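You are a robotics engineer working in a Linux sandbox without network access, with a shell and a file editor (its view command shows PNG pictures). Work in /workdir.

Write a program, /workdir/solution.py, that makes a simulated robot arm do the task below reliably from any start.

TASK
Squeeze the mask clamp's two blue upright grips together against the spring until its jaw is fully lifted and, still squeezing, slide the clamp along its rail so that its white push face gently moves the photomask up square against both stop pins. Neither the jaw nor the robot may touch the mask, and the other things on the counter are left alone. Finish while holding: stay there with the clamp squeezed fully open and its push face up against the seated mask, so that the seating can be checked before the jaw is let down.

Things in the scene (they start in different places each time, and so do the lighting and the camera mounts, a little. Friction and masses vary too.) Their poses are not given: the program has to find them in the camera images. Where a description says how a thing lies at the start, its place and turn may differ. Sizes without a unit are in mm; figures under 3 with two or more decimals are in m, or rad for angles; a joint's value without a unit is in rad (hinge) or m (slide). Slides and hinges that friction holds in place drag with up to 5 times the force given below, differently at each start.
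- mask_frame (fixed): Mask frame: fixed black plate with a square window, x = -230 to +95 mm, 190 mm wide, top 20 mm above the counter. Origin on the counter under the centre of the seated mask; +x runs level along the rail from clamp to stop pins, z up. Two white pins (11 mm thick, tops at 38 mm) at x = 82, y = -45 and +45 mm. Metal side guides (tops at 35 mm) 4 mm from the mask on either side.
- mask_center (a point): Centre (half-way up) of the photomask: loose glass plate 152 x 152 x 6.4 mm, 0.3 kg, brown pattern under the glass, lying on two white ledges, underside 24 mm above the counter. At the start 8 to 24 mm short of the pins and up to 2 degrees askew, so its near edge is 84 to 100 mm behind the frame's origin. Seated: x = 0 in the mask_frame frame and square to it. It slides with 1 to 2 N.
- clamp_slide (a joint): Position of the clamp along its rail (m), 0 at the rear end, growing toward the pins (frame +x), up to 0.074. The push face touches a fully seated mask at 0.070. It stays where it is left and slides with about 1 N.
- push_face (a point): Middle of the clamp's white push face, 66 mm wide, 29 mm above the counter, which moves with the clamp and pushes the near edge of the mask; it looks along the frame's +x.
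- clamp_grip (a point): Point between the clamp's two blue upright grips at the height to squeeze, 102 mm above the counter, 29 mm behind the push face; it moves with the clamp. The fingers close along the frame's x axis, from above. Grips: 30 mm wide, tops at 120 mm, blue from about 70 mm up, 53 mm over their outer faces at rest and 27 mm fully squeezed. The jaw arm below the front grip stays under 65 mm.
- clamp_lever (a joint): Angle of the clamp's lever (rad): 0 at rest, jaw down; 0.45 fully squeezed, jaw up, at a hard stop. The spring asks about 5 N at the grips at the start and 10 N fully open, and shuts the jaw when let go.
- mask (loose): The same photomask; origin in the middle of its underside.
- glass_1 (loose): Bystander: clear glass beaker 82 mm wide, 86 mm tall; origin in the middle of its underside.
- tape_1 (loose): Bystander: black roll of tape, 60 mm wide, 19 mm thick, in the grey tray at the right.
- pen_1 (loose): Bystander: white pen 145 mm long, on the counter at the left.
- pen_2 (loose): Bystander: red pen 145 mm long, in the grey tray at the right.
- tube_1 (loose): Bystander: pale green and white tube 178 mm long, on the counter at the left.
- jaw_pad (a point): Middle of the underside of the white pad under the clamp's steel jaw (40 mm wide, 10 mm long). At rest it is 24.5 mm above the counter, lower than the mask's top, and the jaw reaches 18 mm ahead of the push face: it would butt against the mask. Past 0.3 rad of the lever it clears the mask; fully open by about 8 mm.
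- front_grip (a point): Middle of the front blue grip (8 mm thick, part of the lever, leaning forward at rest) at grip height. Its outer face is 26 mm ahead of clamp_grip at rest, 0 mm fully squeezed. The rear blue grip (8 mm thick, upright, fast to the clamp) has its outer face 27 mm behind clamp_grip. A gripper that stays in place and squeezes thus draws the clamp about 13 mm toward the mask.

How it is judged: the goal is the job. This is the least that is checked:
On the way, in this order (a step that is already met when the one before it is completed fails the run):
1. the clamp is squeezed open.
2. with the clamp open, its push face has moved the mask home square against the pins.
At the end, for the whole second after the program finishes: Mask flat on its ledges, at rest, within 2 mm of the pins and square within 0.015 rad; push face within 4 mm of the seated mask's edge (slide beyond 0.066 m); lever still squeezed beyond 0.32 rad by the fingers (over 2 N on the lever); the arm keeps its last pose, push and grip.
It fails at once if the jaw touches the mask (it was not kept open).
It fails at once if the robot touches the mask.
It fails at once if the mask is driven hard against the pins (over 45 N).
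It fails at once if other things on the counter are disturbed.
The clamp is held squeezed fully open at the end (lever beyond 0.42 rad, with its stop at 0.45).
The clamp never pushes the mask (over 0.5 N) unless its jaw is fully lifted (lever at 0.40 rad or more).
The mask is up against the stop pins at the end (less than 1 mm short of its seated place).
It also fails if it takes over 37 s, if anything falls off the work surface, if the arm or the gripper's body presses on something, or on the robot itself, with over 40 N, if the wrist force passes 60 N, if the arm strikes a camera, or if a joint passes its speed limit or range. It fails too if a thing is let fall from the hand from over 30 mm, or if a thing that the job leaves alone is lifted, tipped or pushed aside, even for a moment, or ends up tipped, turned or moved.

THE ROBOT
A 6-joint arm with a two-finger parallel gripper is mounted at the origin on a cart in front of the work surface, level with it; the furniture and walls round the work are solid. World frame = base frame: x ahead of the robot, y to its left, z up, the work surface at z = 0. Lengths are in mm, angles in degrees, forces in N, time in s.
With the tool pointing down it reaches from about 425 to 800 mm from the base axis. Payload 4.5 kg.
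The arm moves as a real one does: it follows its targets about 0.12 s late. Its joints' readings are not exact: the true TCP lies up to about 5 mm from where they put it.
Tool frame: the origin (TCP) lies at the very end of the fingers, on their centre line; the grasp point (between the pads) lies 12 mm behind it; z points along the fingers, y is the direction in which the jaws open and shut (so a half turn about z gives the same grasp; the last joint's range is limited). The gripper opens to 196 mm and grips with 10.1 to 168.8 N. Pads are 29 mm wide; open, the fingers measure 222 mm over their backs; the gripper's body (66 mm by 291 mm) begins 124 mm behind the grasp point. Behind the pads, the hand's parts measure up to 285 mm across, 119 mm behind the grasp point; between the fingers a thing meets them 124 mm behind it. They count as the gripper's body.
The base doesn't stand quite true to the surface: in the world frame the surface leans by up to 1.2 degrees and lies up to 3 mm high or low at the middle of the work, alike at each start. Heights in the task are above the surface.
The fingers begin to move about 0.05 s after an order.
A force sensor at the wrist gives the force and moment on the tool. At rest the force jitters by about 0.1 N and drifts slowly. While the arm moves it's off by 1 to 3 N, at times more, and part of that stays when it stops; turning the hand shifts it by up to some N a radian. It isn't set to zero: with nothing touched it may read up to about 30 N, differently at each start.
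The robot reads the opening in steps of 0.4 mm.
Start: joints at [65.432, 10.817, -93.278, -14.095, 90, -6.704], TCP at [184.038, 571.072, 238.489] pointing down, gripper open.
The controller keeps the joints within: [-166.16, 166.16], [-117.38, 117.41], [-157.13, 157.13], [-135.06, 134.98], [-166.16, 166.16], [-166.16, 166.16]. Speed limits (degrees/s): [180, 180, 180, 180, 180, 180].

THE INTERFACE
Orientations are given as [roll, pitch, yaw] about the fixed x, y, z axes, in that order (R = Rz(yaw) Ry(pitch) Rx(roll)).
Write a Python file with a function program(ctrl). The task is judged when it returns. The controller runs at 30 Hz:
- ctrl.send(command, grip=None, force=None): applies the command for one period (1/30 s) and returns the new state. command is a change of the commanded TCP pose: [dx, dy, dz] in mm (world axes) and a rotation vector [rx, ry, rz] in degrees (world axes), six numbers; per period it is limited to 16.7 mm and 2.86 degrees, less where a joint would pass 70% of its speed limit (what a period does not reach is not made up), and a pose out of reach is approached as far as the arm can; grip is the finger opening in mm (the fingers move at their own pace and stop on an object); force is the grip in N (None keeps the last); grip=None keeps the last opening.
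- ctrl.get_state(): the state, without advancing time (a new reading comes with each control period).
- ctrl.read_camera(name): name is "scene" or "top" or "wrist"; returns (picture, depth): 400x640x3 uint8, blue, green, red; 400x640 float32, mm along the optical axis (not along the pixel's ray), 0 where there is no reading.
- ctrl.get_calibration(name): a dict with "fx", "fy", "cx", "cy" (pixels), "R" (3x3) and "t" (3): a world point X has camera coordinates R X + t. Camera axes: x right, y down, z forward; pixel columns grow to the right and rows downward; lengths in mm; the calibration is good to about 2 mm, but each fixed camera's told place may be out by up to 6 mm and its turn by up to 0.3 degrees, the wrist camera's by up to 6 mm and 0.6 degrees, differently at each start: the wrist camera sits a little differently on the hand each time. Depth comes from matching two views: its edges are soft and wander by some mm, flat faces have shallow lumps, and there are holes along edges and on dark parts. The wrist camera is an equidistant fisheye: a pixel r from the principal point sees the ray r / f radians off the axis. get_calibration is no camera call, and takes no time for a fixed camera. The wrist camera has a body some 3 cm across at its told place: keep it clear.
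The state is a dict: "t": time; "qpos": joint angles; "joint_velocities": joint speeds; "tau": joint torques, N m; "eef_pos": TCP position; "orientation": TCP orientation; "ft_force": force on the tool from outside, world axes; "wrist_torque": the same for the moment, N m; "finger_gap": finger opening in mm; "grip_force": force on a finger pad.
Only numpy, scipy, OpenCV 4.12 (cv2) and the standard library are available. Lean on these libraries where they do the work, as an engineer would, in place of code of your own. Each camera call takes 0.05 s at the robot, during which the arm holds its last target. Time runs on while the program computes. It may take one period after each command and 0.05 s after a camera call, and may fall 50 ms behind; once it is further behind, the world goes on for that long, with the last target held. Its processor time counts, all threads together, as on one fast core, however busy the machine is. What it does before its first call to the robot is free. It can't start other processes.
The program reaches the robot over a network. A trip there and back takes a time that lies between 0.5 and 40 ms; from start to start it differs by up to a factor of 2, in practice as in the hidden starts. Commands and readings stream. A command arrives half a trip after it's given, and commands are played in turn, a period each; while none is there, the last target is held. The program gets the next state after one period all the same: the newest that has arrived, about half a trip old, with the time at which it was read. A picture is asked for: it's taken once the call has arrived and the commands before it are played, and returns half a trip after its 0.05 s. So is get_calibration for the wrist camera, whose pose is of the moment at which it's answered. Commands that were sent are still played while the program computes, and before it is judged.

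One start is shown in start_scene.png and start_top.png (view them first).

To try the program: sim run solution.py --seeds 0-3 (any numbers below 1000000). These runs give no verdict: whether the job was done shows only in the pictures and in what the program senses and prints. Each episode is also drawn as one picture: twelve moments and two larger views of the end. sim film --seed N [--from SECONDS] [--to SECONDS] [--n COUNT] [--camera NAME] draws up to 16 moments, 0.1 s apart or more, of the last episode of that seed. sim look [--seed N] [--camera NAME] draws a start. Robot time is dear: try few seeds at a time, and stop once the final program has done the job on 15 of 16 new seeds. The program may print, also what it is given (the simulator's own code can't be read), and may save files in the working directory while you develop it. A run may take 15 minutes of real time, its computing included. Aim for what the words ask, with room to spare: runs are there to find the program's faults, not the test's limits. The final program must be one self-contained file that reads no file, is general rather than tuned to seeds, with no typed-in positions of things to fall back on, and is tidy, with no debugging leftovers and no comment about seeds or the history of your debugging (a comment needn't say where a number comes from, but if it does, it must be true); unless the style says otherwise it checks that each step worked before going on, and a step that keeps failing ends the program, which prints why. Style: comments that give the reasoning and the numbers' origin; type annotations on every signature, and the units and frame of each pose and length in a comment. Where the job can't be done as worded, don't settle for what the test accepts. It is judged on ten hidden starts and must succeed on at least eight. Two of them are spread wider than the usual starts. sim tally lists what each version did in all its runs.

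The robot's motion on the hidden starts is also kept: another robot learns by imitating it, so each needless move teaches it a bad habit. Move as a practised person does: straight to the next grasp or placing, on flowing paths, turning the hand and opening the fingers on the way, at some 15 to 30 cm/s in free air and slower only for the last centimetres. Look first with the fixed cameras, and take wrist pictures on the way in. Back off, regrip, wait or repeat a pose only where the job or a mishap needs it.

View /workdir/start_scene.png

View /workdir/start_top.png

```bash
cd /workdir; ls -la; sim --help; sim run --help; sim look --help; sim film --help; nproc; python3 -c "import sys;print(sys.version)"
```

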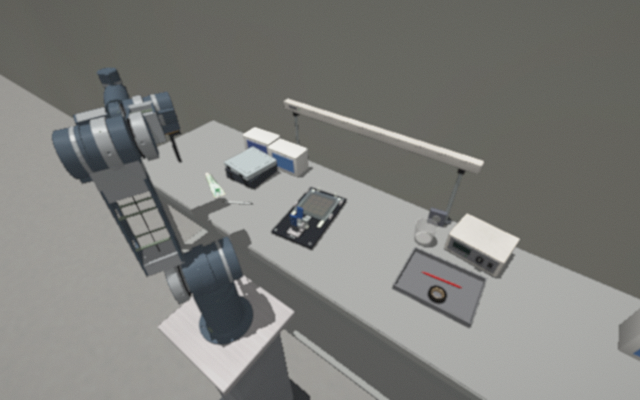

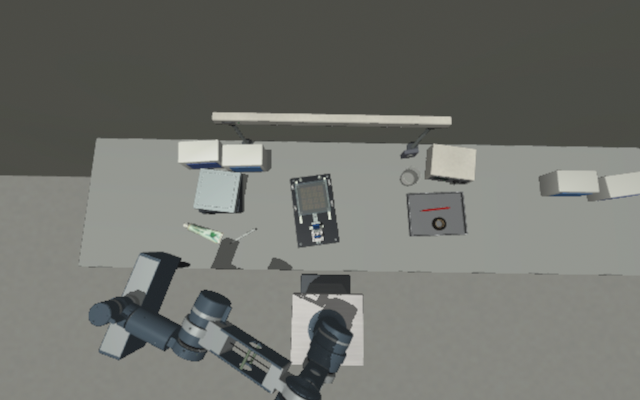

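```text
total 552
drwxr-xr-x  3 agent agent   4096 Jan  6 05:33 .
drwxr-xr-x 23 root  root    4096 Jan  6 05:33 ..
drwxr-xr-x  2 agent agent   4096 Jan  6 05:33 pics
-rw-r--r--  1 agent agent 332313 Jan  1  1970 start_scene.png
-rw-r--r--  1 agent agent 217073 Jan  1  1970 start_top.png
usage: sim [-h] {run,look,film,tally} ...

positional arguments:
  {run,look,film,tally}

options:
  -h, --help            show this help message and exit
usage: sim run [-h] [--seeds SEEDS] [--film] program

positional arguments:
  program

options:
  -h, --help     show this help message and exit
  --seeds SEEDS
  --film
usage: sim look [-h] [--seed SEED] [--camera CAMERA]

options:
  -h, --help       show this help message and exit
  --seed SEED
  --camera CAMERA
usage: sim film [-h] [--seed SEED] [--from START] [--to STOP] [--n N]
                [--camera CAMERA]

options:
  -h, --help       show this help message and exit
  --seed SEED
  --from START
  --to STOP
  --n N
  --camera CAMERA
4
3.13.15 (main, Aug  5 2026, 12:25:43) [GCC 15.3.0]
```

```bash
cd /workdir; mkdir -p dev; cat > dev/probe0.py <<'E'
import numpy as np, pickle, time
def program(ctrl):
    d={}
    d['s']=ctrl.get_state()
    for n in ("scene","top","wrist"):
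        d[n]=(ctrl.read_camera(n),ctrl.get_calibration(n))
        print(n,d[n][1])
    print(d['s'])
    pickle.dump(d,open('/workdir/dev/p0_%d.pkl'%int(time.time()*1000),'wb'))
E
sim run dev/probe0.py --seeds 0-3; ls dev pics; sim look --seed 0 --camera wrist
```

```text
seed 0: ran (1.46 s)
  peaks (forces smoothed over 0.04 s; joint_speed as a share of its limit): {'wrist_N': 0.04, 'joint_speed': 0.0}
  printed:
    scene {'fx': 318.4310089517538, 'fy': 318.4310089517538, 'cx': 320.10042135998566, 'cy': 202.20715640245294, 'R': array([[ 0.56548637, -0.82442631, -0.0233759 ],
           [-0.55805055, -0.36159816, -0.74687774],
           [ 0.60729297,  0.43539411, -0.66455039]]), 't': array([-309.64000853,  371.06474867, 1008.48952223])}
    top {'fx': 298.7452106006444, 'fy': 298.7452106006444, 'cx': 324.047066671504, 'cy': 202.03695942721544, 'R': array([[ 0.00264461, -0.99994453,  0.01019537],
           [-0.98612095, -0.0043003 , -0.1659728 ],
           [ 0.16600743, -0.00961493, -0.98607763]]), 't': array([  27.88258059,  584.9769744 , 1304.22316193])}
    wrist {'fx': 309.70691628693146, 'fy': 309.70691628693146, 'cx': 318.57178899234714, 'cy': 198.41249403431507, 'R': array([[ 9.51753178e-01, -3.06864604e-01, -5.86588048e-05],
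           [-3.00182017e-01, -9.31066501e-01,  2.07378707e-01],
           [-6.36918001e-02, -1.97355735e-01, -9.78260736e-01]]), 't': array([ -1.08610975, 560.65732565, 614.22230206])}
    {'t': 0.0, 'qpos': array([ 65.43177251,  10.82218804, -93.32171233, -14.07295726,
            90.00045082,  -6.70394582]), 'joint_velocities': array([ 0.0304385 , -0.07112117, -0.09928413, -0.02901574, -0.0694826 ,
           -0.00692696]), 'tau': array([-1.82683517e-01, -4.24617049e+01,  2.93706517e+01, -8.27322815e+00,
           -3.29043242e-02,  8.72162192e-03]), 'eef_pos': array([183.86002012, 570.68417942, 237.94889995]), 'orientation': array([-1.79991270e+02,  7.04054082e-02,  7.21357234e+01]), 'ft_force': array([  7.21427663,  14.00676315, -23.47031711]), 'wrist_torque': array([ 0.35071209, -0.42936274, -0.14771232]), 'grip_force': 0.0, 'finger_gap': 196.373}
seed 1: ran (1.45 s)
  peaks (forces smoothed over 0.04 s; joint_speed as a share of its limit): {'wrist_N': 0.04, 'joint_speed': 0.0}
  printed:
    scene {'fx': 318.4310089517538, 'fy': 318.4310089517538, 'cx': 320.10042135998566, 'cy': 202.20715640245294, 'R': array([[ 0.57763345, -0.81629526, -0.00128401],
           [-0.53802553, -0.37953807, -0.75264825],
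           [ 0.61389587,  0.43544563, -0.65842157]]), 't': array([-317.38084391,  388.55809457,  987.90874398])}
    top {'fx': 298.7452106006444, 'fy': 298.7452106006444, 'cx': 324.047066671504, 'cy': 202.03695942721544, 'R': array([[-0.01905289, -0.99974757,  0.01190695],
           [-0.98972039,  0.0171708 , -0.14198136],
           [ 0.14174107, -0.0144897 , -0.98979772]]), 't': array([  22.64858127,  551.48156421, 1313.84814993])}
    wrist {'fx': 309.70691628693146, 'fy': 309.70691628693146, 'cx': 318.57178899234714, 'cy': 198.41249403431507, 'R': array([[ 9.51753264e-01, -3.06864336e-01, -5.87497296e-05],
           [-3.00181640e-01, -9.31066293e-01,  2.07380185e-01],
           [-6.36922825e-02, -1.97357132e-01, -9.78260423e-01]]), 't': array([ -1.09421732, 560.6585934 , 614.21237301])}
    {'t': 0.0, 'qpos': array([ 65.43193107,  10.82233334, -93.32193345, -14.07311509,
            90.00049561,  -6.70352643]), 'joint_velocities': array([-0.01870734, -0.03647678, -0.08880217, -0.00239532,  0.06727492,
            0.0550838 ]), 'tau': array([-1.77959923e-01, -4.24902685e+01,  2.93814326e+01, -8.26999329e+00,
           -8.83393774e-03,  2.02931367e-02]), 'eef_pos': array([183.8579194 , 570.68414467, 237.94597998]), 'orientation': array([-1.79991202e+02,  7.06074207e-02,  7.21354626e+01]), 'ft_force': array([  2.12477259, -13.25257954,  -6.04942771]), 'wrist_torque': array([-0.1428766 ,  0.05150541, -0.15282525]), 'grip_force': 0.0, 'finger_gap': 196.373}
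seed 2: ran (1.46 s)
  peaks (forces smoothed over 0.04 s; joint_speed as a share of its limit): {'wrist_N': 0.04, 'joint_speed': 0.0}
  printed:
    scene {'fx': 318.4310089517538, 'fy': 318.4310089517538, 'cx': 320.10042135998566, 'cy': 202.20715640245294, 'R': array([[ 0.58054649, -0.8142179 ,  0.00387174],
           [-0.53979418, -0.38843056, -0.74682256],
           [ 0.6095802 ,  0.43147527, -0.66501208]]), 't': array([-323.61839631,  364.05442148, 1015.89824353])}
    top {'fx': 298.7452106006444, 'fy': 298.7452106006444, 'cx': 324.047066671504, 'cy': 202.03695942721544, 'R': array([[-2.90895876e-02, -9.99576732e-01,  3.91260060e-04],
           [-9.86432058e-01,  2.86437779e-02, -1.61651873e-01],
           [ 1.61572244e-01, -5.08833779e-03, -9.86847769e-01]]), 't': array([  34.43442441,  568.60827676, 1333.13078594])}
    wrist {'fx': 309.70691628693146, 'fy': 309.70691628693146, 'cx': 318.57178899234714, 'cy': 198.41249403431507, 'R': array([[ 9.51753264e-01, -3.06864336e-01, -5.87497296e-05],
           [-3.00181640e-01, -9.31066293e-01,  2.07380185e-01],
           [-6.36922825e-02, -1.97357132e-01, -9.78260423e-01]]), 't': array([ -1.09592082, 560.67839136, 614.2019145 ])}
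    {'t': 0.0, 'qpos': array([ 65.43214448,  10.82233877, -93.32183147, -14.07297205,
            90.0003231 ,  -6.70339923]), 'joint_velocities': array([-0.02756989, -0.08084863,  0.01707997,  0.02620434,  0.03283876,
           -0.0591843 ]), 'tau': array([-1.82605266e-01, -4.25094692e+01,  2.93698004e+01, -8.27366239e+00,
           -3.09278226e-02, -1.56819667e-02]), 'eef_pos': array([183.85662372, 570.68434535, 237.94629899]), 'orientation': array([-1.79991368e+02,  7.06737482e-02,  7.21355488e+01]), 'ft_force': array([ -0.53813291,  -5.13266719, -20.11485229]), 'wrist_torque': array([ 0.16620725,  0.27751614, -0.07425696]), 'grip_force': 0.0, 'finger_gap': 196.373}
seed 3: ran (1.45 s)
  peaks (forces smoothed over 0.04 s; joint_speed as a share of its limit): {'wrist_N': 0.04, 'joint_speed': 0.0}
  printed:
    scene {'fx': 318.4310089517538, 'fy': 318.4310089517538, 'cx': 320.10042135998566, 'cy': 202.20715640245294, 'R': array([[ 0.60697105, -0.79438662,  0.02315252],
           [-0.51483311, -0.41523062, -0.75002027],
           [ 0.6054197 ,  0.44332091, -0.6610095 ]]), 't': array([-321.19986295,  370.80426397, 1009.4810173 ])}
    top {'fx': 298.7452106006444, 'fy': 298.7452106006444, 'cx': 324.047066671504, 'cy': 202.03695942721544, 'R': array([[-0.01236752, -0.99991795,  0.00333665],
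           [-0.98877922,  0.0117328 , -0.1489228 ],
           [ 0.14887143, -0.00514101, -0.9888432 ]]), 't': array([  24.24170259,  566.20205239, 1332.94291582])}
    wrist {'fx': 309.70691628693146, 'fy': 309.70691628693146, 'cx': 318.57178899234714, 'cy': 198.41249403431507, 'R': array([[ 9.51753264e-01, -3.06864336e-01, -5.87497296e-05],
           [-3.00181640e-01, -9.31066293e-01,  2.07380185e-01],
           [-6.36922825e-02, -1.97357132e-01, -9.78260423e-01]]), 't': array([ -1.08847288, 560.66163288, 614.21760062])}
    {'t': 0.0, 'qpos': array([ 65.4319907 ,  10.82231024, -93.32198983, -14.07299007,
            90.00070901,  -6.70360998]), 'joint_velocities': array([-0.03927386, -0.01349588, -0.02033627,  0.04035134, -0.02426374,
           -0.04249482]), 'tau': array([-2.00836419e-01, -4.25417283e+01,  2.93648931e+01, -8.24922466e+00,
           -2.06489364e-02, -3.11508055e-03]), 'eef_pos': array([183.85580462, 570.68385432, 237.9452142 ]), 'orientation': array([-1.79990972e+02,  7.07397206e-02,  7.21356058e+01]), 'ft_force': array([ 6.5807222 , -0.07982589,  0.51032173]), 'wrist_torque': array([-0.0027625 , -0.08516986, -0.04334294]), 'grip_force': 0.0, 'finger_gap': 196.373}
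4 run
dev:
p0_1799213604079.pkl
p0_1799213604154.pkl
p0_1799213604173.pkl
p0_1799213604197.pkl
probe0.py

pics:
picture: /workdir/pics/look_1.png
```

```bash
cd /workdir; cat > dev/v0.py <<'E'
import numpy as np, pickle, glob, cv2
from scipy.spatial.transform import Rotation as Ro
rows=[]
def cloud(dep,c):
    v,u=np.mgrid[:400,:640]
    P=np.stack([(u-c['cx'])/c['fx']*dep,(v-c['cy'])/c['fy']*dep,dep],-1)
    return (P-c['t'])@c['R']
for f in sorted(glob.glob('dev/p0_*.pkl')):
    d=pickle.load(open(f,'rb'))
    r=[]
    for n in('top','scene'):
        (im,dep),c=d[n]
        p=c['R']@np.array([550,30,30])+c['t'];u=int(p[0]/p[2]*c['fx']+c['cx']);v=int(p[1]/p[2]*c['fy']+c['cy'])
        W=cloud(dep,c)
        z=np.clip((W[...,2]+20)*255/150,0,255).astype(np.uint8);z=cv2.applyColorMap(z,cv2.COLORMAP_JET);z[dep==0]=0
        for a in(im,z): r.append(cv2.resize(a[v-60:v+60,u-60:u+60],None,fx=3.3,fy=3.3,interpolation=cv2.INTER_CUBIC if a is im else cv2.INTER_NEAREST))
    rows.append(np.hstack(r))
cv2.imwrite('dev/a.png',np.vstack(rows))
c=d['wrist'][1];s=d['s'];Rt=Ro.from_euler('xyz',s['orientation'],degrees=True).as_matrix()
print(Rt.T@(-c['R'].T@c['t']-s['eef_pos']));print(Rt.T@c['R'].T)
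E
python3 dev/v0.py
```

View /workdir/dev/a.png

View /workdir/pics/look_1.png

```text
[  75.97178304    1.21848104 -246.74593608]
[[-1.06421569e-04 -9.78514823e-01 -2.06176451e-01]
 [ 9.99999990e-01 -1.23427055e-04  6.96182080e-05]
 [-9.35702007e-05 -2.06176441e-01  9.78514827e-01]]
```

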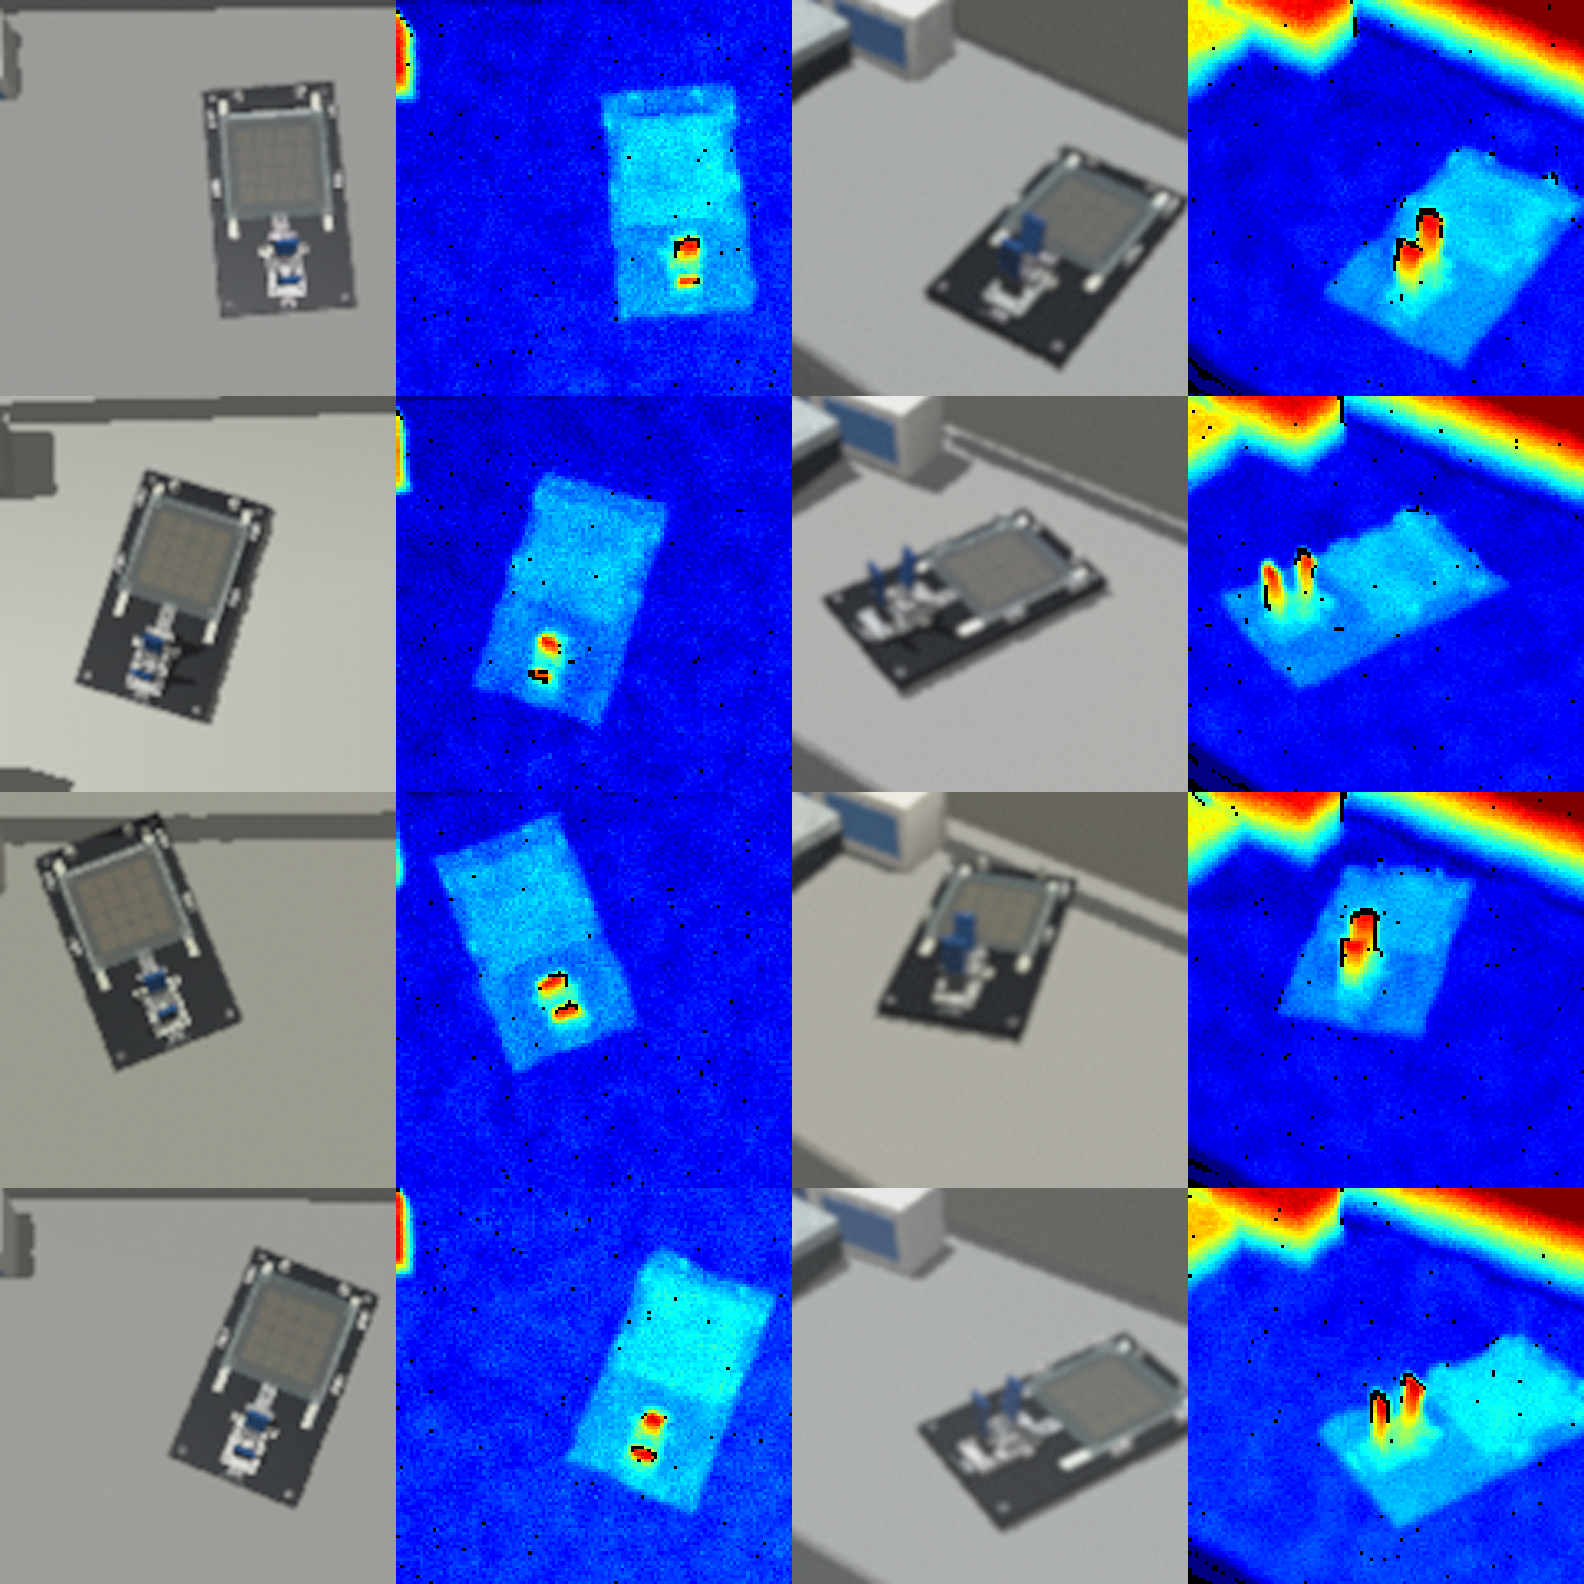

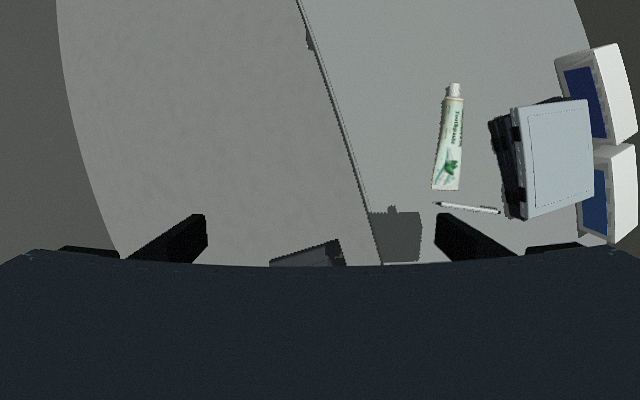

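```bash
cd /workdir; cat > dev/coarse.py <<'E'
import numpy as np, cv2
def cloud(dep,c,fish=False):
    v,u=np.mgrid[:400,:640]
    a=(u-c['cx'])/c['fx'];b=(v-c['cy'])/c['fy']
    if fish:
        r=np.hypot(a,b);k=np.tan(np.minimum(r,1.45))/np.maximum(r,1e-9);a=a*k;b=b*k
    P=np.stack([a*dep,b*dep,dep],-1)
    return (P-c['t'])@c['R']
def coarse(im,dep,c):
    W=cloud(dep,c)
    reg=(dep>0)&(W[...,0]>300)&(W[...,0]<900)&(abs(W[...,1])<600)
    P=W[reg&(abs(W[...,2])<25)]
    A=np.c_[P[:,:2],np.ones(len(P))];k=np.ones(len(P),bool)
    for tol in(10,6,4,4):
        pl=np.linalg.lstsq(A[k],P[k,2],rcond=None)[0];k=abs(A@pl-P[:,2])<tol
    H=W[...,2]-W[...,:2]@pl[:2]-pl[2]
    m=((dep>0)&(W[...,0]>250)&(H>11)&(H<140)).astype(np.uint8)
    m=cv2.morphologyEx(m,cv2.MORPH_OPEN,np.ones((3,3)))
    n,lab=cv2.connectedComponents(m)
    best=None
    for i in range(1,n):
        s=lab==i
        if s.sum()<1000: continue
        (x,y),(w,h),a=cv2.minAreaRect(W[s][:,:2].astype(np.float32))
        if w<h:w,h,a=h,w,a+90
        e=abs(w-325)+abs(h-190)
        if best is None or e<best[0]:best=(e,x,y,w,h,a,s)
    e,x,y,w,h,a,s=best
    g=W[s&(H>80)][:,:2].mean(0)
    d=np.array([np.cos(np.radians(a)),np.sin(np.radians(a))])
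    if d@(g-[x,y])>0:d=-d
    o=np.array([x,y])+67.5*d
    return o,d,g,pl,(w,h)
if __name__=='__main__':
    import pickle,glob
    for f in sorted(glob.glob('dev/p0_*.pkl')):
        D=pickle.load(open(f,'rb'))
        for n in('top','scene'):
            (im,dep),c=D[n]
            o,d,g,pl,wh=coarse(im,dep,c)
            print(n,o.round(1),np.degrees(np.arctan2(d[1],d[0])).round(1),g.round(1),((g-o)@d).round(1),np.degrees(pl[:2]).round(2),(pl@[550,0,1]).round(1),np.round(wh))
E
python3 dev/coarse.py
```

```text
top [624.9 -79.3] 3.6 [463.8 -89.7] -161.4 [-0.54 -0.73] 0.1 [327. 195.]
scene [629.1 -67.9] 4.0 [461.9 -81.7] -167.7 [-0.18 -0.72] -1.5 [340. 199.]
top [623.4  44.9] -19.7 [477.1  95.9] -154.9 [-0.35 -0.39] -4.3 [335. 198.]
scene [624.8  60.7] -19.4 [452.7 112. ] -179.4 [-0.29 -0.31] -2.5 [340. 228.]
top [695.6 140. ] 20.8 [540.5  83.2] -165.1 [-0.43 -0.27] -1.6 [329. 197.]
scene [709.7 137.6] 21.2 [550.   73.3] -172.2 [-0.19 -0.34] -2.9 [347. 194.]
top [632.6 -96.4] -22.0 [480.1 -34.7] -164.5 [-0.44 -0.52] 5.1 [334. 194.]
scene [633.  -96.6] -21.3 [478.3 -40.5] -164.5 [-0.62 -0.27] 4.2 [334. 210.]
```

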